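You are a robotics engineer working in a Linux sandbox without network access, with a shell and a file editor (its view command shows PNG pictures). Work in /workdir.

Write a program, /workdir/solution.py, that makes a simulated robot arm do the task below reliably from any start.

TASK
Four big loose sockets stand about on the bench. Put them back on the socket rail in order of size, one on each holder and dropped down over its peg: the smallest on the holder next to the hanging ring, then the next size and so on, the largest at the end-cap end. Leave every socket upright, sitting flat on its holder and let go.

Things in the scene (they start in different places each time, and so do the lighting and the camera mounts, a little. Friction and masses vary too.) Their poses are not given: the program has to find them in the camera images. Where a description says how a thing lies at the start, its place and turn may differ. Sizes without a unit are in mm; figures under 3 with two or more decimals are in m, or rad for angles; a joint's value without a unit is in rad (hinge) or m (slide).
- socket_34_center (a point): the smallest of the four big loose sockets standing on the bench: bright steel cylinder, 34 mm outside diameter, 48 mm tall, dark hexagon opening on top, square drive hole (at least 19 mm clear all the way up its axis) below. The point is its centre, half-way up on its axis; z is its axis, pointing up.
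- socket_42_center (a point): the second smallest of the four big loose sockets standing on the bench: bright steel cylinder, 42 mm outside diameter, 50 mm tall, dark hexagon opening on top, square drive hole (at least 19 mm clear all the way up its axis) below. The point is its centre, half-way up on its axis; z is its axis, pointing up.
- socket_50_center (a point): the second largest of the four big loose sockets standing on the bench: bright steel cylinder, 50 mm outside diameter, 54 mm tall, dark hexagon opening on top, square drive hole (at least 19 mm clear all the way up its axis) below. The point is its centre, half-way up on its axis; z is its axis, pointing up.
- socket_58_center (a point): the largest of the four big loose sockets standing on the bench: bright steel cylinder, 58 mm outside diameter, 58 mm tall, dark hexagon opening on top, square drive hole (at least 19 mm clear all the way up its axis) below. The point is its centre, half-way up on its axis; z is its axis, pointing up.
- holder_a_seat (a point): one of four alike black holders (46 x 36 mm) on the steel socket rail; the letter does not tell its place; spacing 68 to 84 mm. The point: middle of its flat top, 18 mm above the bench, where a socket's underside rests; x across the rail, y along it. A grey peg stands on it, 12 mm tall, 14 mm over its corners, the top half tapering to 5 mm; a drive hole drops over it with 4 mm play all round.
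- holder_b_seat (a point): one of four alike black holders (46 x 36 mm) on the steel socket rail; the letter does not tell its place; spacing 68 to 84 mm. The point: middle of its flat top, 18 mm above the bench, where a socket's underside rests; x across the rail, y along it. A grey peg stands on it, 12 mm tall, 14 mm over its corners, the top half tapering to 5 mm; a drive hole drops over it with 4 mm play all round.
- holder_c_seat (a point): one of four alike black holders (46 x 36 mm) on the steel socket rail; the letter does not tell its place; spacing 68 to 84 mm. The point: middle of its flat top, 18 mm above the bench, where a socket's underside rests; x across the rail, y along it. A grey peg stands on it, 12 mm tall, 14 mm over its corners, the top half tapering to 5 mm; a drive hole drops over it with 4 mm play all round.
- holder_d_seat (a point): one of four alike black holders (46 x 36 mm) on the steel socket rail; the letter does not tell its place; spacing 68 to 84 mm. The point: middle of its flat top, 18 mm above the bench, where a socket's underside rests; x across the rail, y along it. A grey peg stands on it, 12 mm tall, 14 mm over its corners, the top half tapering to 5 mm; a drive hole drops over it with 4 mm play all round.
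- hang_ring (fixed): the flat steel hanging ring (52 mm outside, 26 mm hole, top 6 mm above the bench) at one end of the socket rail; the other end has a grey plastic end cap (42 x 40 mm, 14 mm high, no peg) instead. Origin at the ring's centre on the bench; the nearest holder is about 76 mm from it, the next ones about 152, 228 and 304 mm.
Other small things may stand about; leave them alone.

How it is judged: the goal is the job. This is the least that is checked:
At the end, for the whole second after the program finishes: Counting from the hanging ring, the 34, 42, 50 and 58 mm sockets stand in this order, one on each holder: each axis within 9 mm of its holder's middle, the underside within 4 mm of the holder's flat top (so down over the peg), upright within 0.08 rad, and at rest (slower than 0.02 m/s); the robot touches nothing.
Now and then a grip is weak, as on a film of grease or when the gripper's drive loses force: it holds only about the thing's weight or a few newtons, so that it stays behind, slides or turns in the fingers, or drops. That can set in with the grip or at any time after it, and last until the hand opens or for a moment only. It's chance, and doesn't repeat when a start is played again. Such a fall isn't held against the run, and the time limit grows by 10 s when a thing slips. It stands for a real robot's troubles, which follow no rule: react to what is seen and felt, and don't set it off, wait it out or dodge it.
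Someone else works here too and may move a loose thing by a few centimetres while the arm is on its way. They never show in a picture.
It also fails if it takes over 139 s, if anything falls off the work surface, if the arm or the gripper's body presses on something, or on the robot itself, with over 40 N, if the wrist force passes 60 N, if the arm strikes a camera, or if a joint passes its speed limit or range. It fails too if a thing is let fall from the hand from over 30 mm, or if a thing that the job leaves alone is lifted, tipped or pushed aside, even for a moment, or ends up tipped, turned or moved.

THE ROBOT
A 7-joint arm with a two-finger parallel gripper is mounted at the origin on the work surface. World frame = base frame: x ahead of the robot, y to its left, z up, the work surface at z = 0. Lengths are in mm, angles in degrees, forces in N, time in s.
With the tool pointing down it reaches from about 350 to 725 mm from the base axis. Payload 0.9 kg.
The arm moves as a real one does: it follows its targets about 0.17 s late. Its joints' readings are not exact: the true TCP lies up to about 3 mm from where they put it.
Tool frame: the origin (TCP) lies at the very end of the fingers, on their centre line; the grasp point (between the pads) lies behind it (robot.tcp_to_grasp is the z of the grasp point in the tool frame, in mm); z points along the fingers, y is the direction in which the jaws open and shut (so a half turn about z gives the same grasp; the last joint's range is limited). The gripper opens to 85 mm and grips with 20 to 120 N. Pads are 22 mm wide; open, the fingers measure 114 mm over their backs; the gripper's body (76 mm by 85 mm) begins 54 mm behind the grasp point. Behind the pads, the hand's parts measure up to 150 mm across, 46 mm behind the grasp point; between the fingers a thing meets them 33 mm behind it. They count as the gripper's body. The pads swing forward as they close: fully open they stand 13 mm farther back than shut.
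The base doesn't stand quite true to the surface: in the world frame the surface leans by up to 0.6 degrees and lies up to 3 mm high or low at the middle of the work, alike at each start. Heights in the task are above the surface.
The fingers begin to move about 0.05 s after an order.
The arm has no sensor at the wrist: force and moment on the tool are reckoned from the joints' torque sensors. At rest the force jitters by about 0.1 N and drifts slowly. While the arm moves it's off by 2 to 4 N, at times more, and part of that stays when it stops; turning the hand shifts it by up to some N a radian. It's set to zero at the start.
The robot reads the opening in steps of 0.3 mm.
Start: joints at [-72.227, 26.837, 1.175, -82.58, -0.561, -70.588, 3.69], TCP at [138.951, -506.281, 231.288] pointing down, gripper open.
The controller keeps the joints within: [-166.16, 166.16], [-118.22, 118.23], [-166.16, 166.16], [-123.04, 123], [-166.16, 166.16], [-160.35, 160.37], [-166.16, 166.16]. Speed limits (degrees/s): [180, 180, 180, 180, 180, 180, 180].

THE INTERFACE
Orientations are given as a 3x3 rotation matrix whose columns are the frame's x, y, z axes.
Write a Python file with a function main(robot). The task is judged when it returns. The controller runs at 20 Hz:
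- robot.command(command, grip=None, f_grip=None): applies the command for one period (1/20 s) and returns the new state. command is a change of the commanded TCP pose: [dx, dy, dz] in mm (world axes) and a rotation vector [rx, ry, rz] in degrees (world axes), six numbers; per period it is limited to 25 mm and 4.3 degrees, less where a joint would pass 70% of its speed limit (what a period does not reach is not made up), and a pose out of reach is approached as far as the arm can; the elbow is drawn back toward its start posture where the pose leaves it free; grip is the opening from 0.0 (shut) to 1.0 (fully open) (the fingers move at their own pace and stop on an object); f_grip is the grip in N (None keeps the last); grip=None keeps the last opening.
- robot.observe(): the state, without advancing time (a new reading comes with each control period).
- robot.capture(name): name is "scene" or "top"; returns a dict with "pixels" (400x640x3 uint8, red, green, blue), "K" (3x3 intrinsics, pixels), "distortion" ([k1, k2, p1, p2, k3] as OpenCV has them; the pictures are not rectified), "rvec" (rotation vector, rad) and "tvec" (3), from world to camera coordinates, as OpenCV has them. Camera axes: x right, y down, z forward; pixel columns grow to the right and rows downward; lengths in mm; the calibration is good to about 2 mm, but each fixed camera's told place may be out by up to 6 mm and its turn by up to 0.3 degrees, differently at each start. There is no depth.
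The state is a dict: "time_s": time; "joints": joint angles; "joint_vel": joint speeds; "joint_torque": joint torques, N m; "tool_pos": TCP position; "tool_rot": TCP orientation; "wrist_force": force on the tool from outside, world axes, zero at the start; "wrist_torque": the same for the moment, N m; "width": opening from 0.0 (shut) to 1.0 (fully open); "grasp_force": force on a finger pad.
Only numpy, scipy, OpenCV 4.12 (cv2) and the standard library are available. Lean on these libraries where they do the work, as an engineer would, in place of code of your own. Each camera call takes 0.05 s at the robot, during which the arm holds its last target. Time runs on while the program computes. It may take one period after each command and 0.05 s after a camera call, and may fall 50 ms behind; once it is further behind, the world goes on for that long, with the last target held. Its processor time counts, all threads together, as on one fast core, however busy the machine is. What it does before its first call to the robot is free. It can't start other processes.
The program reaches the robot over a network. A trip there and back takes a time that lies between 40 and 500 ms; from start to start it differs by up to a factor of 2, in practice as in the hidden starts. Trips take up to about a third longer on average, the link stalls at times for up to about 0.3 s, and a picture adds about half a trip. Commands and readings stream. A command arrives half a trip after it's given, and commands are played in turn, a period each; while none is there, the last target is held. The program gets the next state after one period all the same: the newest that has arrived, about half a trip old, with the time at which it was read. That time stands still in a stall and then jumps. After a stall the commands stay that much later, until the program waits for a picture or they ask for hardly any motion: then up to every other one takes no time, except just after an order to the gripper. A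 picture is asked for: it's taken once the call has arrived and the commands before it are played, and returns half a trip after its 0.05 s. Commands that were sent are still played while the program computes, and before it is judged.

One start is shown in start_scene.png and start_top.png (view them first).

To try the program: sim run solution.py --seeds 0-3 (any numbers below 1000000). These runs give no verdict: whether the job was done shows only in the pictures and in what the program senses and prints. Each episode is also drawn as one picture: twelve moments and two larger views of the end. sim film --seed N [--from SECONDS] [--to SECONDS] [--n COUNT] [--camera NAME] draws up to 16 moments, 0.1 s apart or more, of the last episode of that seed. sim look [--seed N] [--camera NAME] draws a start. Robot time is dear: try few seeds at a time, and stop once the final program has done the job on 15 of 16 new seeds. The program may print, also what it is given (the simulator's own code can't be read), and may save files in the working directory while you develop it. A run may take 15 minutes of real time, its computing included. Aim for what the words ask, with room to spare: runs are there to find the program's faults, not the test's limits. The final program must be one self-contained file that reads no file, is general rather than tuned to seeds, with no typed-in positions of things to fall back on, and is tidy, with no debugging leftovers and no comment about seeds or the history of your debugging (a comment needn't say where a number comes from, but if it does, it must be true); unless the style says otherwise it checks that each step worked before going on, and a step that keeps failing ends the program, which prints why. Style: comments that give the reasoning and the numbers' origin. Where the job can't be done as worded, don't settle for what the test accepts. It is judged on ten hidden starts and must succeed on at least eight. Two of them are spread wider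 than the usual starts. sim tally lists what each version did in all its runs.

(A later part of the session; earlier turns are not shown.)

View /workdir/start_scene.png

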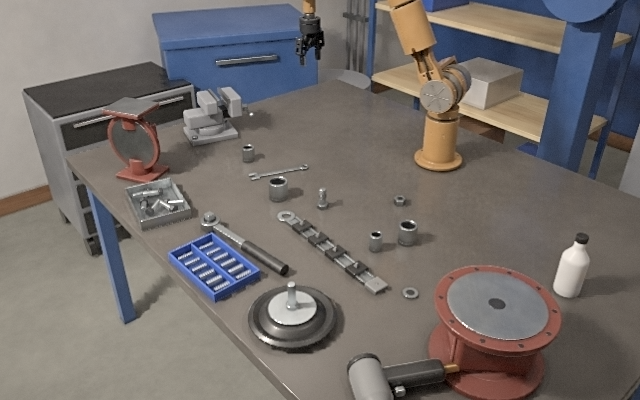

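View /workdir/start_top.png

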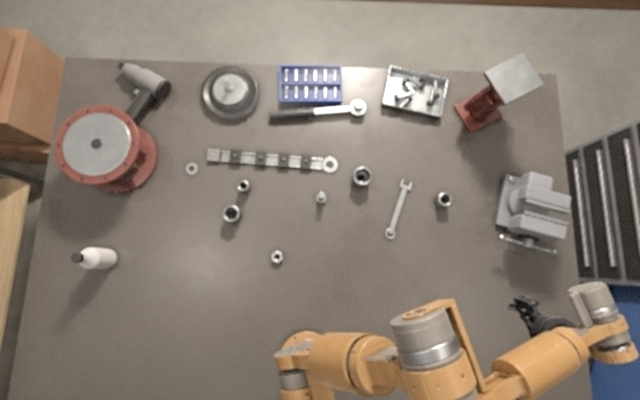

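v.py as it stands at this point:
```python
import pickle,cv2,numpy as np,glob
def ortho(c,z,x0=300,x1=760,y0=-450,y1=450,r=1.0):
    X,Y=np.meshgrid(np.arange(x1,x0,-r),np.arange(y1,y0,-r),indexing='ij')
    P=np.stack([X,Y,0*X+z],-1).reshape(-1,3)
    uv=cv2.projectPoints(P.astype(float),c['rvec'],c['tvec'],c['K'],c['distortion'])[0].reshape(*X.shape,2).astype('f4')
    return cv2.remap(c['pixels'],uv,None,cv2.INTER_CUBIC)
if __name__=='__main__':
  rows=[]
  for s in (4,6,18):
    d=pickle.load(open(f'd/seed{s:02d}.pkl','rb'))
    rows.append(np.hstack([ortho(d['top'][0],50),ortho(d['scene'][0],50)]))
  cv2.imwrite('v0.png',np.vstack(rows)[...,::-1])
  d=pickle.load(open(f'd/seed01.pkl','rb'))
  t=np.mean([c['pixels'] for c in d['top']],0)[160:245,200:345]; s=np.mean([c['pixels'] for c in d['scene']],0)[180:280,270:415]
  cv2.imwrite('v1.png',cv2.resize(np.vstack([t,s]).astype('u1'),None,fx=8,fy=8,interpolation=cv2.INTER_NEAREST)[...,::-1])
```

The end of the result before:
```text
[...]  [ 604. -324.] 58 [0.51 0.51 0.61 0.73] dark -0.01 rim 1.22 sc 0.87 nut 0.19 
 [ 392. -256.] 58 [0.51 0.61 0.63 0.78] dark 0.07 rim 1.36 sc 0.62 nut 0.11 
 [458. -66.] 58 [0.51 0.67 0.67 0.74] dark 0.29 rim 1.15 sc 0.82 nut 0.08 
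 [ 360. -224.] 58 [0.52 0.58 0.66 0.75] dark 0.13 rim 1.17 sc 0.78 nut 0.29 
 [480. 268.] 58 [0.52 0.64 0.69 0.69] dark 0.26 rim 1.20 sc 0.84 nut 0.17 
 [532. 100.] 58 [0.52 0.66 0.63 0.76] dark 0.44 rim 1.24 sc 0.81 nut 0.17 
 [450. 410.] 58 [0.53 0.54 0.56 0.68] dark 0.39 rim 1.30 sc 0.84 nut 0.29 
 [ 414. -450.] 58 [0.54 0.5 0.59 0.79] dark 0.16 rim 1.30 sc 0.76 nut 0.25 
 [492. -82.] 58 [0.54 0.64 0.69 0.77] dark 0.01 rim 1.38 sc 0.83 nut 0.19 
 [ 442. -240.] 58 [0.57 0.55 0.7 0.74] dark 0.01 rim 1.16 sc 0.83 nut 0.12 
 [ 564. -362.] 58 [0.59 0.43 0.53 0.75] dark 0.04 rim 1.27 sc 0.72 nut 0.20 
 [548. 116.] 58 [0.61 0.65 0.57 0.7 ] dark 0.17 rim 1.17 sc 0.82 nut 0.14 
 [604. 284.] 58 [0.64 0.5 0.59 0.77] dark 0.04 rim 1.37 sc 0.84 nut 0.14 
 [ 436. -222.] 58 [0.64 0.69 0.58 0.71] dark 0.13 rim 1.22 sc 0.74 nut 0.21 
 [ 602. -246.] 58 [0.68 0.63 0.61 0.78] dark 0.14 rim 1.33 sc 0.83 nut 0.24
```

```bash
cd /workdir; cat > solution.py <<'E'
"""Put four loose sockets on the socket rail, smallest next to the hanging ring.

The top camera gives all positions; the scene camera confirms heights and watches
the socket while the arm hides it from above. The cameras' told poses can be off by
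more than the pegs' 4 mm play, so the hand first centres one socket between its jaws
and the top camera is shown where the hand really was. Then, socket by socket: look,
choose the one with most room for the fingers, pick it, and lower it by touch.
Every round starts from a fresh look, so a slipped or moved socket is simply found
again.

Lengths are in mm, angles in rad, forces in N. Places on the bench are kept as the
top camera sees them; Job.offset turns them into places for the hand.
"""
from dataclasses import dataclass

import cv2
import numpy as np
from scipy import ndimage, optimize, stats
from scipy.spatial.transform import Rotation

cv2.setNumThreads(1)  # processor time of all threads counts, so more gain nothing

# From the task's description.
HEIGHT = {34: 48.0, 42: 50.0, 50: 54.0, 58: 58.0}  # socket diameter: height
SEAT = 18.0          # holder top above the bench
PEG = 12.0           # peg above the holder top
PITCH = 76.0         # mean holder spacing, counted from the ring
MAX_OPENING = 85.0
FINGER = 14.5        # finger thickness: (114 - 85) / 2
PERIOD = 0.05
TIME_LIMIT = 139.0

# Measured in the pictures.
RAIL_LENGTH = 380.0  # ring centre to end cap centre
RIM_INSET = 2.7      # the bright line of a socket's rim lies this far inside its edge

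# The searched part of the bench: all the arm can reach in front of it.
AREA_CENTRE = np.array([490.0, 0.0])
AREA_HALF = np.array([290.0, 600.0])
REACH = (300.0, 760.0)  # the told 350 to 725 mm, with some slack

TRAVEL_Z = 125.0     # a held socket's underside then passes 20 mm over a seated one
PARK = (450.0, np.radians(62), 230.0)  # radius, bearing, height: out of both views
GRIP_FORCE = 30.0    # several times a socket's weight, yet it slides before 60 N
TOUCH = 8.0          # twice the force estimate's error in motion
TRIES = 4            # per socket, and for the calibration


class Failure(Exception):
    """The job can't go on; the message says why."""


def unit(angle):
    return np.array([np.cos(angle), np.sin(angle)])


def perp(v):
    return np.array([-v[1], v[0]])


def dist(a, b=0.0):
    return float(np.linalg.norm(np.subtract(a, b)))


def bearing(p):
    return float(np.arctan2(p[1], p[0]))


# ------------------------------------------------------------------ pictures

def grid(half, step):
    """Coordinates (u, v) of the cells of a plan view, zero in the middle."""
    n = np.round(np.broadcast_to(half, 2) / step).astype(int)
    return np.mgrid[-n[0]:n[0] + 1, -n[1]:n[1] + 1] * float(step)


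def soft(x, blur=2.0):
    """A step at x = 0, blurred about as the cameras blur an edge."""
    return 0.5 + 0.5 * np.tanh(x / blur)


def peak(score, step):
    """Place (from the middle) and value of a map's maximum."""
    i = np.unravel_index(np.argmax(score), score.shape)
    return (np.array(i) - np.array(score.shape) // 2) * step, float(score[i])


class View:
    """One picture, resampled on demand as a plan view of a level plane."""

    def __init__(self, shot, shift=(0.0, 0.0)):
        self.pixels = np.ascontiguousarray(shot["pixels"])
        self.grey = cv2.cvtColor(self.pixels.astype(np.float32), cv2.COLOR_RGB2GRAY)
        self.K = np.asarray(shot["K"], float)
        self.distortion = np.asarray(shot["distortion"], float)
        self.R = cv2.Rodrigues(np.asarray(shot["rvec"], float))[0]
        self.t = np.asarray(shot["tvec"], float).ravel()
        self.shift = np.array(shift, float)  # added to every place this view reports
        # The median over 41 pixels (over 100 mm) is the bench without the things on it.
        bench = cv2.medianBlur(self.pixels, 41).astype(np.float32) + 5
        ratio = np.log((self.pixels + np.float32(5)) / bench)
        self.contrast = ratio.mean(2)
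        # The bench is grey and so are shadows; brass and paint are not.
        saturation = cv2.cvtColor(cv2.blur(self.pixels, (3, 3)), cv2.COLOR_RGB2HSV)[..., 1]
        self.coloured = (saturation > 90) & (self.grey > 40)

    def plan(self, centre, z, half, step, axis=(1.0, 0.0), image=None):
        """The plane at height z around centre; rows count along axis."""
        a = np.asarray(axis, float)
        b = perp(a)
        n = np.round(np.broadcast_to(half, 2) / step).astype(int)
        corner = centre - self.shift - step * (n[0] * a + n[1] * b)
        to_camera = np.column_stack([self.R[:, :2] @ b * step, self.R[:, :2] @ a * step,
                                     self.R @ np.r_[corner, z] + self.t])
        x, y = cv2.initUndistortRectifyMap(
            self.K, self.distortion, np.linalg.inv(to_camera), np.eye(3),
            (2 * n[1] + 1, 2 * n[0] + 1), cv2.CV_32FC1)
        source = self.grey if image is None else image.astype(np.float32)
        return cv2.remap(source, x, y, cv2.INTER_CUBIC, borderMode=cv2.BORDER_REPLICATE)

    def scores(self, centre, z, template, reach, step, axis=(1.0, 0.0), image=None):
        """Correlation with a template at every place within reach of centre."""
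        half = np.array(template.shape) // 2 * step + reach
        return cv2.matchTemplate(self.plan(centre, z, half, step, axis, image),
                                 template.astype(np.float32), cv2.TM_CCOEFF_NORMED)

    def locate(self, centre, z, template, reach, step=0.5, axis=(1.0, 0.0)):
        """Best place for a template near centre, and the correlation there."""
        d, score = peak(self.scores(centre, z, template, reach, step, axis), step)
        return centre + d[0] * np.asarray(axis) + d[1] * perp(axis), score


# ------------------------------------------------------------------ the rail

def ring_shape(u, v):
    return soft(6.5 - abs(np.hypot(u, v) - 19.5))  # radii 13 to 26


def cap_shape(u, v):
    return soft(20 - abs(u), 1.5) * soft(21 - abs(v))


def rail_shape(u, v):
    """Bright ring, steel and cap, dark holders; u counts from the ring."""
    steel = soft(18 - abs(v)) * soft(u - 20) * soft(RAIL_LENGTH - 20 - u)
    shape = np.max([steel, ring_shape(u, v), cap_shape(u - RAIL_LENGTH, v)], axis=0)
    for k in range(1, 5):
        holder = soft(18 - abs(u - PITCH * k), 5) * soft(23 - abs(v))
        shape = shape * (1 - holder) - 0.7 * holder
    return shape


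def edge(profile, expect, sign):
    """Place and steepness of the rise (sign 1) or fall (-1) within 6 mm of expect.

    The profile has 0.5 mm steps and its zero in the middle. The steepness is relative
    to the step's height.
    """
    x = (np.arange(len(profile)) - len(profile) // 2) * 0.5
    slope = sign * ndimage.gaussian_filter1d(profile, 2.0, order=1)
    i = np.argmax(np.where(abs(x - expect) <= 6, slope, -np.inf))
    if slope[i] <= 0:
        return expect, 0.0
    weight = np.clip(slope - 0.6 * slope[i], 0, None) * (abs(x - x[i]) < 4)
    return weight @ x / weight.sum(), slope[i] / np.ptp(profile[abs(x - expect) < 14])


@dataclass
class Rail:
    ring: np.ndarray
    axis: np.ndarray  # unit vector from the ring to the end cap
    holders: dict     # socket diameter: middle of its holder

    def distance(self, x, y):
        """Distance of points from the rail's centre line."""
        dx, dy = x - self.ring[0], y - self.ring[1]
        along = np.clip(dx * self.axis[0] + dy * self.axis[1], 0, RAIL_LENGTH)
        return np.hypot(dx - along * self.axis[0], dy - along * self.axis[1])


def find_rail(top):
    # The whole rail at every turn; its unlike ends tell which way it points.
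    u, v = grid((228, 32), 4.0)
    template = rail_shape(u + RAIL_LENGTH / 2, v).astype(np.float32)
    best, ring, axis = -1.0, None, None
    for angle in np.radians(np.arange(0, 180, 2.5)):
        a = unit(angle)
        plan = top.plan(AREA_CENTRE, 12, (540, 400), 4.0, a, top.contrast)
        for sign in (1, -1):
            d, score = peak(cv2.matchTemplate(plan, template[::sign].copy(),
                                              cv2.TM_CCOEFF_NORMED), 4.0)
            if score > best:
                best, axis = score, sign * a
                ring = AREA_CENTRE + d[0] * a + d[1] * perp(a) - axis * RAIL_LENGTH / 2
    if best < 0.55:  # a rail in plain view scores 0.7 to 0.9
        raise Failure("no socket rail in the top picture")
    cap, _ = top.locate(ring + RAIL_LENGTH * axis, 14, cap_shape(*grid((25, 27), 0.5)),
                        14, axis=axis)
    ring, _ = top.locate(ring, 6, ring_shape(*grid(30, 0.5)), 12)
    axis = (cap - ring) / dist(cap, ring)

    # Along the rail: each holder is a dark band in the steel.
    band = soft(abs(grid((28, 15), 0.5)[0]) - 18)
    middles, widths, sharper = [], [], []
    for k in range(1, 5):
        p, _ = top.locate(ring + PITCH * k * axis, 15, band, np.array([14, 0]), axis=axis)
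        profile = top.plan(p, 14, (34, 14), 0.5, axis).mean(1)
        (near, near_slope), (far, far_slope) = edge(profile, -19, -1), edge(profile, 19, 1)
        middles.append((p - ring) @ axis + (near + far) / 2)
        widths.append(far - near)
        sharper.append(near_slope - far_slope)
    # A band without shadow measures 35 mm. Any excess is the holder's shadow, which
    # lies on the side with the softer edge, the same side for all four.
    shadow_side = np.tanh(np.mean(sharper) / 0.005)
    along = np.array(middles) - shadow_side * np.clip(np.array(widths) - 35, 0, 10) / 2

    # Across the rail: a robust line through ring, cap and the steel between the holders.
    ends = np.r_[12, along, RAIL_LENGTH - 8]
    stations, across = [0.0, RAIL_LENGTH], [0.0, 0.0]
    for station in (ends[1:] + ends[:-1]) / 2:
        profile = top.plan(ring + station * axis, 9, (9, 34), 0.5, axis).mean(0)
        stations.append(station)
        across.append((edge(profile, -19, 1)[0] + edge(profile, 19, -1)[0]) / 2)
    slope, start = stats.theilslopes(across, stations, method="joint")[:2]
    return Rail(ring, axis, {size: ring + s * axis + (start + slope * s) * perp(axis)
                             for size, s in zip(HEIGHT, along)})


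def align_scene(scene, rail):
    """The shift that makes the scene camera agree with the top one at the rail's ends."""
    score = (scene.scores(rail.ring, 6, ring_shape(*grid(30, 1)), 36, 1, rail.axis)
             + scene.scores(rail.ring + RAIL_LENGTH * rail.axis, 14,
                            cap_shape(*grid((25, 27), 1)), 36, 1, rail.axis))
    d, _ = peak(score, 1)
    return -(d[0] * rail.axis + d[1] * perp(rail.axis))


# ------------------------------------------------------------------ the sockets

@dataclass
class Socket:
    size: int
    place: np.ndarray
    base: float              # height of what it stands on
    scene_place: np.ndarray  # where the scene camera sees it; None if hidden from it
    score: float

    @property
    def top(self):
        return self.base + HEIGHT[self.size]

    @property
    def grip_z(self):
        """Fingertips half-way up: above the centre of mass, and over low things."""
        return self.base + HEIGHT[self.size] / 2 + 1


def centred(shape, weight):
    """A template that takes no notice of the picture where weight is zero."""
    return (shape - np.average(shape, weights=weight)) * weight


def mouth_template(size, step, darkness):
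    """Bright rim round a dark opening: good for telling a socket from other things."""
    r = np.hypot(*grid(size / 2 + 6, step))
    rim = np.exp(-0.5 * ((r - size / 2 + RIM_INSET) / 3.2) ** 2)
    return centred(rim - darkness * soft(size / 2 - 7 - r, 2.5), soft(size / 2 + 6 - r, 1))


def top_template(size, step):
    # From above, the wider the opening, the more of its lit floor shows.
    return mouth_template(size, step, np.interp(size, (34, 58), (1.9, 0.5)))


def rim_template(size):
    """The rim alone: good for place and size, as parallax skews what shows inside."""
    r = np.hypot(*grid(size / 2 + 5, 0.5))
    inner = 0.45 * size - 3
    return centred(soft(r - inner) * (1 - 0.9 * soft(r - size / 2 - 0.5)),
                   soft(size / 2 + 5 - r, 1) * soft(r - inner + 6, 1.5))


def find_mouth(scene, size, place, z, reach):
    """Where the scene camera sees a socket's opening near place, and how well."""
    return scene.locate(place, z, mouth_template(size, 1, 1.5), reach, step=1)


def measure_socket(top, scene, size, guess, base):
    """Test for an upright socket of this size near guess; None if there is none."""
    z = base + HEIGHT[size]
    place, mouth = top.locate(guess, z, top_template(size, 1), 7, step=1)
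    place, rim = top.locate(place, z, rim_template(size), 3)
    # Only a thing of the right height shows at the same place in both plan views.
    # They differ by up to 10 mm far from the rail.
    scene_place, side = find_mouth(scene, size, place, z, 11)
    plan = top.plan(place, z, 40, 2)
    r = np.hypot(*grid(40, 2))
    # Against the bench a socket's bore measures under 0.5, a washer's hole over 0.55.
    bore = plan[r < size / 2 - 5].min() / np.median(plan[r > size / 2 + 6])
    seen_twice = side > 0.58 and mouth > 0.5 and bore < 0.58
    plain_from_above = mouth > 0.66 and rim > 0.45 and bore < 0.42
    if not (seen_twice or plain_from_above):
        return None
    return Socket(size, place, base, scene_place if side > 0.58 else None,
                  mouth + rim + max(side, 0.4))


def find_seated(top, scene, rail, size):
    """The socket of this size if it sits down over its own peg, else None."""
    socket = measure_socket(top, scene, size, rail.holders[size], SEAT)
    # Over the peg it can't be more than about 6 mm off. Perched on the peg, or standing
    # beside the holder, it shows over 15 mm along the scene camera's line of sight.
    if (socket and dist(socket.place, rail.holders[size]) < 7.5
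            and socket.scene_place is not None and dist(socket.scene_place, socket.place) < 9):
        return socket
    return None


def find_sockets(top, scene, rail, seated, decoys):
    """The upright sockets that are not seated, by size. Some may be missing."""
    sizes = [size for size in HEIGHT if size not in seated]
    if not sizes:
        return {}
    score = np.max([top.scores(AREA_CENTRE, HEIGHT[size], top_template(size, 2), AREA_HALF, 2)
                    for size in sizes], axis=0)
    u, v = grid(AREA_HALF, 2)
    x, y = u + AREA_CENTRE[0], v + AREA_CENTRE[1]
    score[(np.hypot(x, y) < REACH[0]) | (np.hypot(x, y) > REACH[1])] = -1
    for p in [rail.ring] + [s.place for s in seated.values()] + decoys:
        score[np.hypot(x - p[0], y - p[1]) < 25] = -1
    options = []  # one row a candidate, one column a size
    for _ in range(10):  # the sockets and the few things that look like one
        d, value = peak(score, 2)
        if value < 0.5:
            break
        p = AREA_CENTRE + d
        score[np.hypot(x - p[0], y - p[1]) < 30] = -1
        base = SEAT if rail.distance(*p) < 22 else 0.0
        options.append([measure_socket(top, scene, size, p, base) for size in sizes])
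    if not options:
        return {}
    gain = [[socket.score if socket else 0.0 for socket in row] for row in options]
    pairs = zip(*optimize.linear_sum_assignment(gain, maximize=True))
    return {sizes[j]: options[i][j] for i, j in pairs if options[i][j]}


# ------------------------------------------------------------------ room for the fingers

YAWS = np.radians(np.arange(0, 180, 5))  # jaw directions; half a turn gives the same grasp


class Bench:
    """What one pair of pictures shows."""

    def __init__(self, top, scene, rail, decoys):
        self.top, self.scene, self.rail = top, scene, rail
        found = {size: find_seated(top, scene, rail, size) for size in HEIGHT}
        self.seated = {size: socket for size, socket in found.items() if socket}
        self.loose = find_sockets(top, scene, rail, self.seated, decoys)
        self.sockets = [*self.seated.values(), *self.loose.values()]

        # Other things, known only by their outlines. What is merely darker than the
        # bench is mostly shadow. The scene mask is grown to cover the cameras' mismatch.
        self.bright = (top.contrast > 0.13) | top.coloured
        self.dark = top.contrast < -0.3
        self.side = ndimage.binary_dilation((abs(scene.contrast) > 0.15) | scene.coloured,
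                                            iterations=3)

    def gaps(self, centre, z, mover):
        """Map (2 mm cells) of the distance to anything but mover that reaches height z."""
        u, v = grid(120, 2)
        x, y = u + centre[0], v + centre[1]
        eye = -self.top.R.T @ self.top.t
        known = np.zeros(x.shape, bool)
        gap = np.full(x.shape, 100.0)

        def outline(height):
            """The points at a height that the top camera sees in line with this plane."""
            k = (eye[2] - height) / (eye[2] - z)
            return eye[0] + k * (x - eye[0]), eye[1] + k * (y - eye[1])

        known |= self.rail.distance(*outline(10)) < 32
        for s in self.sockets:
            for height in np.linspace(s.base, s.top, 4):
                sx, sy = outline(height)
                known |= np.hypot(sx - s.place[0], sy - s.place[1]) < s.size / 2 + 6
            if s is not mover and s.top > z - 5:
                gap = np.minimum(gap, np.hypot(x - s.place[0], y - s.place[1]) - s.size / 2)
        if z < SEAT + PEG + 5:
            for p in self.rail.holders.values():
                if dist(p, centre) > 20:
                    gap = np.minimum(gap, np.hypot(x - p[0], y - p[1]) - 7)

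        bright, dark = ((self.top.plan(centre, z, 120, 2, image=mask) > 0.5) & ~known
                        for mask in (self.bright, self.dark))
        # A thing reaches z only if both cameras see it in line with that point. Other
        # marks are probably flat or shadow, and are avoided only where that is free.
        tall = bright & (self.scene.plan(centre, z, 120, 2, image=self.side) > 0.5)
        for mask, allowance in ((tall, 0.0), (bright, 10.0), (dark, 13.0)):
            if mask.any():
                outside = ndimage.distance_transform_edt(~mask, sampling=2)
                inside = ndimage.distance_transform_edt(tall, sampling=2) if not allowance else 0
                gap = np.minimum(gap, outside - inside + allowance)
        return gap

    def room(self, socket, centre, tip_z, opening):
        """Least gap round the open fingers for each of YAWS, the socket being at centre."""
        room = np.full(len(YAWS), np.inf)
        # The pads, then the wider links behind them (75 mm out at most, 65 mm up).
        for rise, extra, half_width in ((4, 0, 12), (50, 18, 16)):
            gap = self.gaps(centre, tip_z + rise, socket)
            out = np.linspace(socket.size / 2, opening / 2 + FINGER + extra, 9)
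            a, b = (m.ravel() for m in np.meshgrid(np.r_[out, -out],
                                                   np.linspace(-half_width, half_width, 7)))
            cos, sin = unit(YAWS)[..., None]
            cells = np.array([a * cos - b * sin, a * sin + b * cos]) / 2 + len(gap) // 2
            room = np.minimum(room, ndimage.map_coordinates(gap, cells, order=1).min(1))
        return room


def best_yaw(room, enough):
    """Index of the jaw direction to use: enough room, in the middle of the free sector."""
    capped = np.minimum(room, enough)
    return int(np.argmax(capped + 0.2 * ndimage.gaussian_filter1d(capped, 3, mode="wrap")))


# ------------------------------------------------------------------ the arm

class Arm:
    """Keeps the commanded pose (fingers down, jaws along yaw) and moves it."""

    def __init__(self, robot):
        self.robot = robot
        self.state = robot.observe()
        self.pos = np.array(self.state["tool_pos"], float)
        self.rot = np.array(self.state["tool_rot"], float)
        self.yaw = bearing(self.rot[:, 1])
        # With the fingers down, last joint = bearing - yaw + this constant.
        self.wrist_zero = np.radians(self.state["joints"][6]) - bearing(self.pos) + self.yaw

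    @property
    def actual(self):
        return np.array(self.state["tool_pos"], float)

    @property
    def force(self):
        return np.array(self.state["wrist_force"], float)

    @property
    def width(self):
        return self.state["width"] * MAX_OPENING

    def step(self, pos=None, yaw=None, opening=None):
        pos = self.pos if pos is None else np.array(pos, float)
        yaw = self.yaw if yaw is None else yaw
        jaws, down = np.r_[unit(yaw), 0], np.array([0, 0, -1.0])
        rot = np.column_stack([np.cross(jaws, down), jaws, down])
        turn = Rotation.from_matrix(rot @ self.rot.T).as_rotvec(degrees=True)
        grip = None if opening is None else opening / MAX_OPENING
        self.state = self.robot.command(np.r_[pos - self.pos, turn], grip=grip, f_grip=GRIP_FORCE)
        self.pos, self.yaw, self.rot = pos, yaw, rot

    def grasp_yaw(self, place, yaw):
        """Of the yaws that give this grasp, the nearest that keeps the last joint in range."""
        options = yaw + np.pi * np.arange(-4, 5)
        allowed = abs(bearing(place) - options + self.wrist_zero) < np.radians(140)
        return min(options[allowed], key=lambda option: abs(option - self.yaw))

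    def move(self, place, z, yaw=None, speed=450.0):
        """A smooth move that swings round the base, so it never cuts in too close.

        Speed, turn rate (1.3 rad/s) and acceleration (1 m/s2) stay under the controller's
        limits, which would otherwise drop part of the move.
        """
        start = np.array([dist(self.pos[:2]), bearing(self.pos), self.pos[2], self.yaw])
        change = np.array([dist(place), bearing(place), z,
                           self.yaw if yaw is None else yaw]) - start
        length = dist([change[0], change[1] * (start[0] + change[0] / 2), change[2]])
        duration = max(np.pi / 2 * max(length / speed, abs(change[3]) / 1.3),
                       np.pi * np.sqrt(length / 2000), PERIOD)
        steps = int(np.ceil(duration / PERIOD))
        for i in range(1, steps + 1):
            q = start + change * (1 - np.cos(np.pi * i / steps)) / 2
            self.step(np.r_[q[0] * unit(q[1]), q[2]], q[3])

    def rise(self, z):
        self.move(self.pos[:2], z, speed=250.0)

    def settle(self, within=1.5):
        """Wait until the readings, which come late, show the arm at its target."""
        for _ in range(2):
            close = 0
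            for _ in range(30):
                self.step()
                close = close + 1 if dist(self.actual, self.pos) < within else 0
                if close == 3:
                    return
            if dist(self.actual, self.pos) < 4:
                return
            # Part of a move was dropped: count on from where the arm is.
            target, self.pos = self.pos, self.actual
            self.move(target[:2], target[2], speed=50.0)
        raise Failure(f"the arm does not reach {self.pos.round()}")

    def set_jaws(self, opening):
        """Order an opening, wait until the fingers stand still, and return their width."""
        self.step(opening=opening)
        start, widths, times = self.width, [], []
        for _ in range(50):
            self.step()
            if not times or self.state["time_s"] > times[-1]:  # a stalled link repeats itself
                times.append(self.state["time_s"])
                widths.append(self.width)
            began = abs(self.width - start) > 1 or len(widths) > 16
            if began and len(widths) >= 4 and np.ptp(widths[-4:]) < 0.5:
                break
        return self.width

    def lower(self, floor, holding=None):
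        """Feel the way down to floor; True if something stops the hand before that.

        The arm yields about 1 mm to 6 N. As readings come late, the target is never put
        more than 5 mm under the last one, which bounds the force whatever the link does.
        With a socket (holding: its size) the hand also gives way sideways, so the peg's
        taper steers it.
        """
        rest = self.force
        pressed = 0
        for _ in range(200):
            push = self.force - rest
            pressed = pressed + 1 if push[2] > TOUCH else 0
            pos = self.pos.copy()
            if not pressed:
                pos[2] = min(pos[2], max(pos[2] - 15 * PERIOD, self.actual[2] - 5, floor))
            side = dist(push[:2]) - 3.0  # under 3 N it may be the estimate's own error
            if holding and side > 0:
                pos[:2] += push[:2] / dist(push[:2]) * min(0.06 * side, 0.3)
            self.step(pos)
            if pressed and not holding or pressed > 5 and side < 1 or pressed > 25:
                return True
            if not pressed and self.pos[2] <= floor and self.actual[2] < floor + 1.5:
                return False
            if holding and not self.holds(holding):
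                return False
        return True

    def holds(self, size):
        # Sizes differ by 8 mm, and the width reads true to about 0.5 mm.
        return abs(self.width - size) < 3

    def park(self):
        """Swing to the nearer side, clear of the cameras' view."""
        radius, swing, z = PARK
        swing = np.copysign(swing, self.pos[1])
        self.move(radius * unit(swing), z, self.yaw + swing - bearing(self.pos), speed=550.0)
        self.settle(within=15)


# ------------------------------------------------------------------ the job

class Job:
    def __init__(self, robot):
        self.robot = robot
        self.arm = Arm(robot)
        self.offset = np.zeros(2)  # hand place minus top camera place
        self.decoys = []           # places where the jaws found no socket
        self.doubted = None        # place of the socket last missed from above
        top, scene = View(robot.capture("top")), View(robot.capture("scene"))
        self.rail = find_rail(top)
        scene.shift = self.scene_shift = align_scene(scene, self.rail)
        self.bench = Bench(top, scene, self.rail, self.decoys)

    def scene(self):
        return View(self.robot.capture("scene"), self.scene_shift)

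    def look(self):
        self.arm.park()
        self.bench = Bench(View(self.robot.capture("top")), self.scene(), self.rail, self.decoys)

    def hover(self, socket, yaw, opening):
        """Go above a socket; False if it has been moved since the last look."""
        arm, place = self.arm, socket.place + self.offset
        arm.step(opening=opening)
        arm.move(place, TRAVEL_Z, arm.grasp_yaw(place, yaw))
        arm.settle(within=5)
        # If a second look found it where it was missed, the hand was merely in the way.
        confirmed = self.doubted is not None and dist(self.doubted, socket.place) < 3
        if socket.scene_place is None or confirmed:
            return True
        seen, score = find_mouth(self.scene(), socket.size, socket.scene_place, socket.top, 10)
        if score > 0.5 and dist(seen, socket.scene_place) < 4:
            return True
        print(f"socket {socket.size} is not where it was; looking again")
        self.doubted = socket.place
        return False

    def close_on(self, socket, opening):
        """Go down round a socket and grip it; on failure let go and come up again."""
        arm = self.arm
        # Open pads stand 4 to 13 mm above the TCP, which allows for the bench's lean.
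        arm.move(arm.pos[:2], socket.top + 3, speed=200.0)
        arm.settle()
        if arm.lower(socket.grip_z):
            print(f"the fingers met something on the way down to socket {socket.size}")
        else:
            width = arm.set_jaws(0.0)
            if arm.holds(socket.size):
                return True
            print(f"the jaws closed to {width:.1f} mm on socket {socket.size}")
            if width < 5 and socket.scene_place is None:
                self.decoys.append(socket.place)
            arm.set_jaws(opening)
        arm.rise(TRAVEL_Z)
        return False

    def calibrate(self):
        """Find the offset: push a socket to a known hand place, then look at it.

        Closing the jaws centres the socket along their direction only, so they are closed
        twice, in two directions. Returns False if it has to be tried again.
        """
        arm, options = self.arm, []
        middle = np.mean(list(self.rail.holders.values()), axis=0)
        for socket in self.bench.loose.values():
            opening = min(socket.size + 32, MAX_OPENING)  # the hand may be 12 mm off
            room = np.minimum(self.bench.room(socket, socket.place, socket.grip_z, opening), 20)
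            # Best near the rail, where the offset is needed. The smallest socket tips
            # most easily and the largest leaves the jaws least room.
            merit = -dist(socket.place, middle) / 80 - 2 * (socket.size in (34, 58))
            for apart in range(12, 25, 3):  # 60 to 120 degrees
                both = np.minimum(room, np.roll(room, -apart))
                i = best_yaw(both, 20)
                options.append((merit + both[i] - abs(apart - 18) / 3, socket, opening,
                                (YAWS[i], YAWS[(i + apart) % len(YAWS)])))
        _, socket, opening, yaws = max(options, key=lambda option: option[0])

        hands, ok = [], self.hover(socket, yaws[0], opening)
        for yaw in yaws:
            if ok:
                arm.move(arm.pos[:2], arm.pos[2], arm.grasp_yaw(arm.pos, yaw))
                ok = self.close_on(socket, opening)
            if ok:
                hands.append(arm.actual[:2])
                arm.set_jaws(opening)
                arm.rise(TRAVEL_Z if len(hands) == 2 else 90.0)  # 90: over its neighbours
        self.look()
        after = self.bench.loose.get(socket.size)
        if not ok or after is None:
            return False
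        # Split the socket's shift into the two pushes. After each push it lay on the
        # hand's centre line, which gives the offset along that direction.
        jaws = np.array([unit(yaw) for yaw in yaws])
        pushes = np.linalg.solve(jaws.T, after.place - socket.place)
        places = np.array([socket.place + pushes[0] * jaws[0], after.place])
        offset = np.linalg.solve(jaws, (jaws * (np.array(hands) - places)).sum(1))
        if dist(offset) > 18:  # more than the told errors add up to: it was moved meanwhile
            print(f"the camera offset {offset.round(1)} is not believable")
            return False
        self.offset = offset
        print(f"camera offset {offset.round(1)} mm")
        return True

    def choose(self):
        """The socket with most room at both ends, with its opening and two jaw directions."""
        options = []
        across = abs(unit(YAWS).T @ self.rail.axis)
        for socket in self.bench.loose.values():
            holder = self.rail.holders[socket.size]
            # A socket that stands in the way on the rail has to go first.
            body = min((dist(s.place, holder) - (s.size + socket.size) / 2
                        for s in self.bench.loose.values() if s is not socket), default=99)
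            release = self.bench.room(socket, holder, socket.grip_z - socket.base + SEAT,
                                      socket.size + 10)
            j = best_yaw(np.minimum(release, 15) - 2 * across, 15)
            for play in (18, 11):  # a narrower opening only where the room is short
                pick = self.bench.room(socket, socket.place, socket.grip_z, socket.size + play)
                # With the same direction at both ends, errors along the pads cancel.
                i = best_yaw(np.minimum(pick, 15) - abs(np.sin(YAWS - YAWS[j])), 15)
                if pick[i] > 6:
                    break
            # Among equals, first those by the rail, which seated sockets would hem in.
            merit = min(pick[i], release[j], body, 9) - self.rail.distance(*socket.place) / 500
            options.append((merit, socket, socket.size + play, YAWS[i], YAWS[j]))
        return max(options, key=lambda option: option[0])[1:]

    def seat(self, size, seat_z):
        """Lower the held socket over the peg; False if it can't be got down."""
        arm, centre = self.arm, self.arm.pos[:2]
        # The taper catches about 8 mm of error; a ring of tries at 7 mm covers 14 mm.
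        for shift in [np.zeros(2)] + [7 * unit(k * np.pi / 3) for k in (0, 3, 1, 4, 2, 5)]:
            if shift.any():
                arm.move(centre, arm.actual[2] + 3, speed=30.0)
                arm.settle()
                if self.meets_peg(centre + shift):
                    # It is over the peg already, and had only slid down in the fingers.
                    arm.move(centre, arm.pos[2], speed=30.0)
                    arm.settle()
                    arm.lower(seat_z - 7, size)
                    return True
            # The bench's lean makes seat_z uncertain by up to 5 mm; the peg is 12 mm tall.
            arm.lower(seat_z - 7, size)
            if not arm.holds(size):
                return False
            if arm.actual[2] < seat_z + PEG / 2:
                return True
            print(f"socket {size} stops {arm.actual[2] - seat_z:.0f} mm high")
        return False

    def meets_peg(self, place):
        """Move slowly sideways to place; True if the socket is held back."""
        arm, rest = self.arm, self.arm.force
        path = np.linspace(arm.pos, np.r_[place, arm.pos[2]], 12)
        for pos in [*path, *[path[-1]] * 8]:  # the last steps let the readings catch up
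            arm.step(pos)
            if dist((arm.force - rest)[:2]) > 6:
                return True
        return False

    def let_go(self, size):
        arm = self.arm
        arm.move(arm.pos[:2], max(arm.pos[2], arm.actual[2] - 1))  # take the pressure off
        arm.set_jaws(size + 10)

    def transfer(self, socket, opening, pick_yaw, place_yaw):
        """One try at taking a socket to its holder. The next look tells how it went."""
        arm, size = self.arm, socket.size
        if not (self.hover(socket, pick_yaw, opening) and self.close_on(socket, opening)):
            return
        picked, pick_yaw = arm.actual, arm.yaw
        seat_z = picked[2] - socket.base + SEAT
        arm.rise(TRAVEL_Z)
        arm.settle(within=8)
        if arm.holds(size):
            place = self.rail.holders[size] + self.offset
            # Slowly enough that a socket which slips out lands without toppling.
            arm.move(place, TRAVEL_Z, arm.grasp_yaw(place, place_yaw), speed=250.0)
            arm.settle(within=5)
        if arm.holds(size):
            arm.move(arm.pos[:2], seat_z + PEG + 8, speed=150.0)
            arm.settle()
        if arm.holds(size) and self.seat(size, seat_z):
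            self.let_go(size)
        elif arm.holds(size):
            print(f"socket {size} does not go over its peg; putting it back")
            arm.rise(TRAVEL_Z)
            arm.move(picked[:2], TRAVEL_Z, pick_yaw, speed=250.0)
            arm.move(picked[:2], picked[2] + 25, speed=150.0)
            arm.settle()
            arm.lower(picked[2] - 5, size)
            self.let_go(size)
        else:
            print(f"socket {size} slipped out of the fingers")
        arm.rise(TRAVEL_Z)

    def require_loose(self):
        """Make sure there is a socket to work on, looking again if need be."""
        for _ in range(2):
            if not self.bench.loose and len(self.bench.seated) < len(HEIGHT):
                self.look()
        missing = [size for size in HEIGHT if size not in self.bench.seated]
        if missing and not self.bench.loose:
            raise Failure(f"no upright socket of size {missing} in reach")

    def run(self):
        for _ in range(TRIES):
            self.require_loose()
            if not self.bench.loose or self.calibrate():
                break
        else:
            raise Failure("the camera offset could not be measured")
        tries = dict.fromkeys(HEIGHT, 0)
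        while True:
            self.require_loose()
            if len(self.bench.seated) == len(HEIGHT):
                return
            socket, *grasp = self.choose()
            tries[socket.size] += 1
            if tries[socket.size] > TRIES:
                raise Failure(f"socket {socket.size} is not seated after {TRIES} tries")
            self.transfer(socket, *grasp)
            self.look()
            print(f"{self.arm.state['time_s']:.0f} s: seated {sorted(self.bench.seated)}")


def main(robot):
    try:
        Job(robot).run()
        print("done: all four sockets are seen seated in order")
    except Failure as failure:
        print(f"stopped: {failure}")
E
cat > t10.py <<'E'
import pickle,time,types,sys
from solution import *
np.set_printoptions(precision=1,suppress=True,linewidth=200)
ims=[]
for s in range(22):
    d=pickle.load(open(f'd/seed{s:02d}.pkl','rb'))
    t0=time.time();top,sc=View(d['top'][0]),View(d['scene'][0]);t1=time.time()
    rail=find_rail(top); sc.shift=align_scene(sc,rail);t2=time.time()
    B=Bench(top,sc,rail,[]);t3=time.time()
    J=Job.__new__(Job);J.bench=B;J.rail=rail; ch=J.choose();t4=time.time()
    print(s,sc.shift,list(B.seated),[(k,v.place.round().tolist(),round(v.score,2),v.scene_place is not None) for k,v in sorted(B.loose.items())],ch[0].size,np.diff([t0,t1,t2,t3,t4]).round(2).tolist())
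    im=cv2.cvtColor(top.plan(np.array([500.,0]),30,(220,520),1.6).clip(0,255).astype('u1'),cv2.COLOR_GRAY2BGR)
    px=lambda p:(int(round(p[1]/1.6+325)),int(round((p[0]-500)/1.6+138)))
    for k,v in B.loose.items():
        room=B.room(v,v.place,v.grip_z,k+18); i=best_yaw(room,15)
        for a,r in zip(YAWS,room):
            for sg in(1,-1): cv2.circle(im,px(v.place+sg*unit(a)*(k/2+23)),1,(0,255,0) if r>=14.9 else (0,255,255) if r>6 else (0,0,255),-1)
        cv2.line(im,px(v.place+unit(YAWS[i])*(k/2+23)),px(v.place-unit(YAWS[i])*(k/2+23)),(255,0,0),1)
        cv2.putText(im,str(k),px(rail.holders[k]+[30,-10]),0,.4,(255,255,0))
    ims.append(im)
ims+=[0*im]*2
for k in 0,1: cv2.imwrite(f'v{k}.png',np.vstack([np.hstack(ims[k*12+r*3:k*12+r*3+3]) for r in range(4)]))
E
OMP_NUM_THREADS=1 python3 t10.py
```

View /workdir/v0.png

View /workdir/v1.png

```text
0 [14.1  1.1] [] [(34, [544.0, 448.0], 1.7, False), (42, [455.0, -66.0], 2.02, True), (50, [444.0, 174.0], 2.13, True), (58, [602.0, -246.0], 2.14, True)] 50 [0.26, 0.39, 0.76, 0.15]
1 [-16.   -1.9] [] [(34, [463.0, -186.0], 2.11, True), (42, [580.0, -256.0], 2.09, True), (50, [444.0, 208.0], 1.95, True), (58, [394.0, 140.0], 1.82, True)] 50 [0.17, 0.34, 0.49, 0.18]
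2 [  2.1 -19.2] [] [(34, [467.0, 158.0], 1.97, True), (42, [406.0, 450.0], 1.99, True), (50, [522.0, -244.0], 2.13, True), (58, [391.0, -256.0], 1.94, True)] 50 [0.07, 0.3, 0.42, 0.16]
3 [-2.9 -5.7] [] [(34, [484.0, -305.0], 2.04, True), (42, [514.0, 91.0], 2.1, True), (50, [436.0, 384.0], 2.09, True), (58, [432.0, -132.0], 1.97, True)] 42 [0.09, 0.31, 0.36, 0.15]
4 [-2.  0.] [] [(34, [536.0, -322.0], 1.94, True), (42, [573.0, 202.0], 2.1, True), (50, [414.0, -183.0], 1.85, True), (58, [548.0, 117.0], 1.99, True)] 42 [0.09, 0.27, 0.51, 0.18]
5 [-2.3  6. ] [] [(34, [462.0, 14.0], 1.99, True), (42, [472.0, 364.0], 2.06, True), (50, [518.0, 116.0], 2.03, True), (58, [562.0, -364.0], 1.99, True)] 34 [0.07, 0.31, 0.54, 0.14]
6 [-8.2 -2.5] [] [(34, [520.0, 283.0], 2.1, True), (42, [350.0, -257.0], 2.05, True), (50, [517.0, 0.0], 2.09, True), (58, [532.0, 100.0], 2.09, True)] 50 [0.05, 0.31, 0.44, 0.19]
7 [ 2.  -6.7] [] [(34, [565.0, 396.0], 2.09, True), (42, [512.0, -269.0], 2.05, True), (50, [503.0, 22.0], 2.09, True), (58, [359.0, -224.0], 2.0, True)] 34 [0.08, 0.31, 0.69, 0.14]
8 [-3.7 -2.5] [] [(34, [493.0, -108.0], 2.09, True), (42, [498.0, 364.0], 2.23, True), (50, [426.0, 85.0], 2.01, True), (58, [604.0, -322.0], 2.05, True)] 58 [0.09, 0.32, 0.42, 0.17]
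9 [  3.3 -10.3] [] [(34, [558.0, 286.0], 2.11, True), (42, [334.0, -280.0], 2.08, True), (50, [442.0, 114.0], 2.03, True), (58, [434.0, -224.0], 1.95, True)] 34 [0.08, 0.31, 0.46, 0.16]
10 [ -5.7 -11.7] [] [(34, [513.0, 346.0], 1.98, True), (42, [466.0, -390.0], 2.09, True), (50, [431.0, -186.0], 1.85, True), (58, [480.0, 167.0], 1.85, True)] 50 [0.06, 0.29, 0.71, 0.16]
11 [-5.  3.] [] [(34, [432.0, -68.0], 2.03, True), (42, [416.0, -394.0], 2.13, True), (50, [392.0, 134.0], 2.08, True), (58, [605.0, 284.0], 2.14, True)] 34 [0.08, 0.36, 0.4, 0.14]
12 [-5.4 -2.2] [] [(34, [452.0, -320.0], 1.94, True), (42, [430.0, -93.0], 2.12, True), (50, [452.0, 340.0], 2.2, True), (58, [454.0, 137.0], 1.95, True)] 42 [0.06, 0.3, 0.58, 0.12]
13 [ 6.3 -0.6] [] [(34, [444.0, 8.0], 2.13, True), (42, [480.0, -68.0], 2.06, True), (50, [482.0, -230.0], 2.0, True), (58, [483.0, 264.0], 1.95, True)] 58 [0.05, 0.28, 0.36, 0.13]
14 [-10.   -5.1] [] [(34, [428.0, -66.0], 2.18, True), (42, [611.0, 325.0], 2.08, True), (50, [416.0, 148.0], 2.14, True), (58, [440.0, -240.0], 1.96, True)] 42 [0.08, 0.4, 0.53, 0.13]
15 [-4.4 -8.8] [] [(34, [496.0, -408.0], 1.88, True), (42, [458.0, 34.0], 2.19, True), (50, [431.0, -150.0], 2.1, True), (58, [448.0, 410.0], 2.0, True)] 42 [0.08, 0.42, 0.68, 0.12]
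16 [-13.7 -24.2] [] [(34, [395.0, 164.0], 2.01, True), (42, [381.0, 268.0], 2.16, True), (50, [382.0, -412.0], 1.98, True), (58, [373.0, -207.0], 1.79, True)] 34 [0.07, 0.37, 0.45, 0.25]
17 [-15.5   3.2] [] [(34, [430.0, 294.0], 2.08, True), (42, [379.0, -291.0], 2.02, True), (50, [375.0, 188.0], 2.02, True), (58, [458.0, -66.0], 2.03, True)] 58 [0.11, 0.43, 0.66, 0.13]
18 [ -4.6 -13.8] [] [(34, [482.0, -84.0], 2.09, True), (42, [500.0, 192.0], 2.0, True), (50, [554.0, 242.0], 2.01, True), (58, [414.0, -450.0], 2.1, True)] 34 [0.09, 0.37, 0.48, 0.17]
19 [5.9 5.1] [] [(34, [565.0, -396.0], 1.99, True), (42, [558.0, 164.0], 2.16, True), (50, [536.0, -18.0], 2.05, True), (58, [595.0, 278.0], 1.83, True)] 42 [0.08, 0.31, 0.71, 0.16]
20 [-1.9 -4.1] [] [(34, [495.0, 76.0], 2.14, True), (42, [490.0, -284.0], 2.17, True), (50, [490.0, 294.0], 2.16, True), (58, [492.0, -82.0], 2.08, True)] 34 [0.07, 0.32, 0.35, 0.14]
21 [6.1 3.8] [] [(34, [376.0, 216.0], 2.03, True), (42, [540.0, 142.0], 2.11, True), (50, [422.0, -152.0], 1.96, True), (58, [528.0, -352.0], 1.95, True)] 42 [0.06, 0.34, 0.49, 0.13]
```

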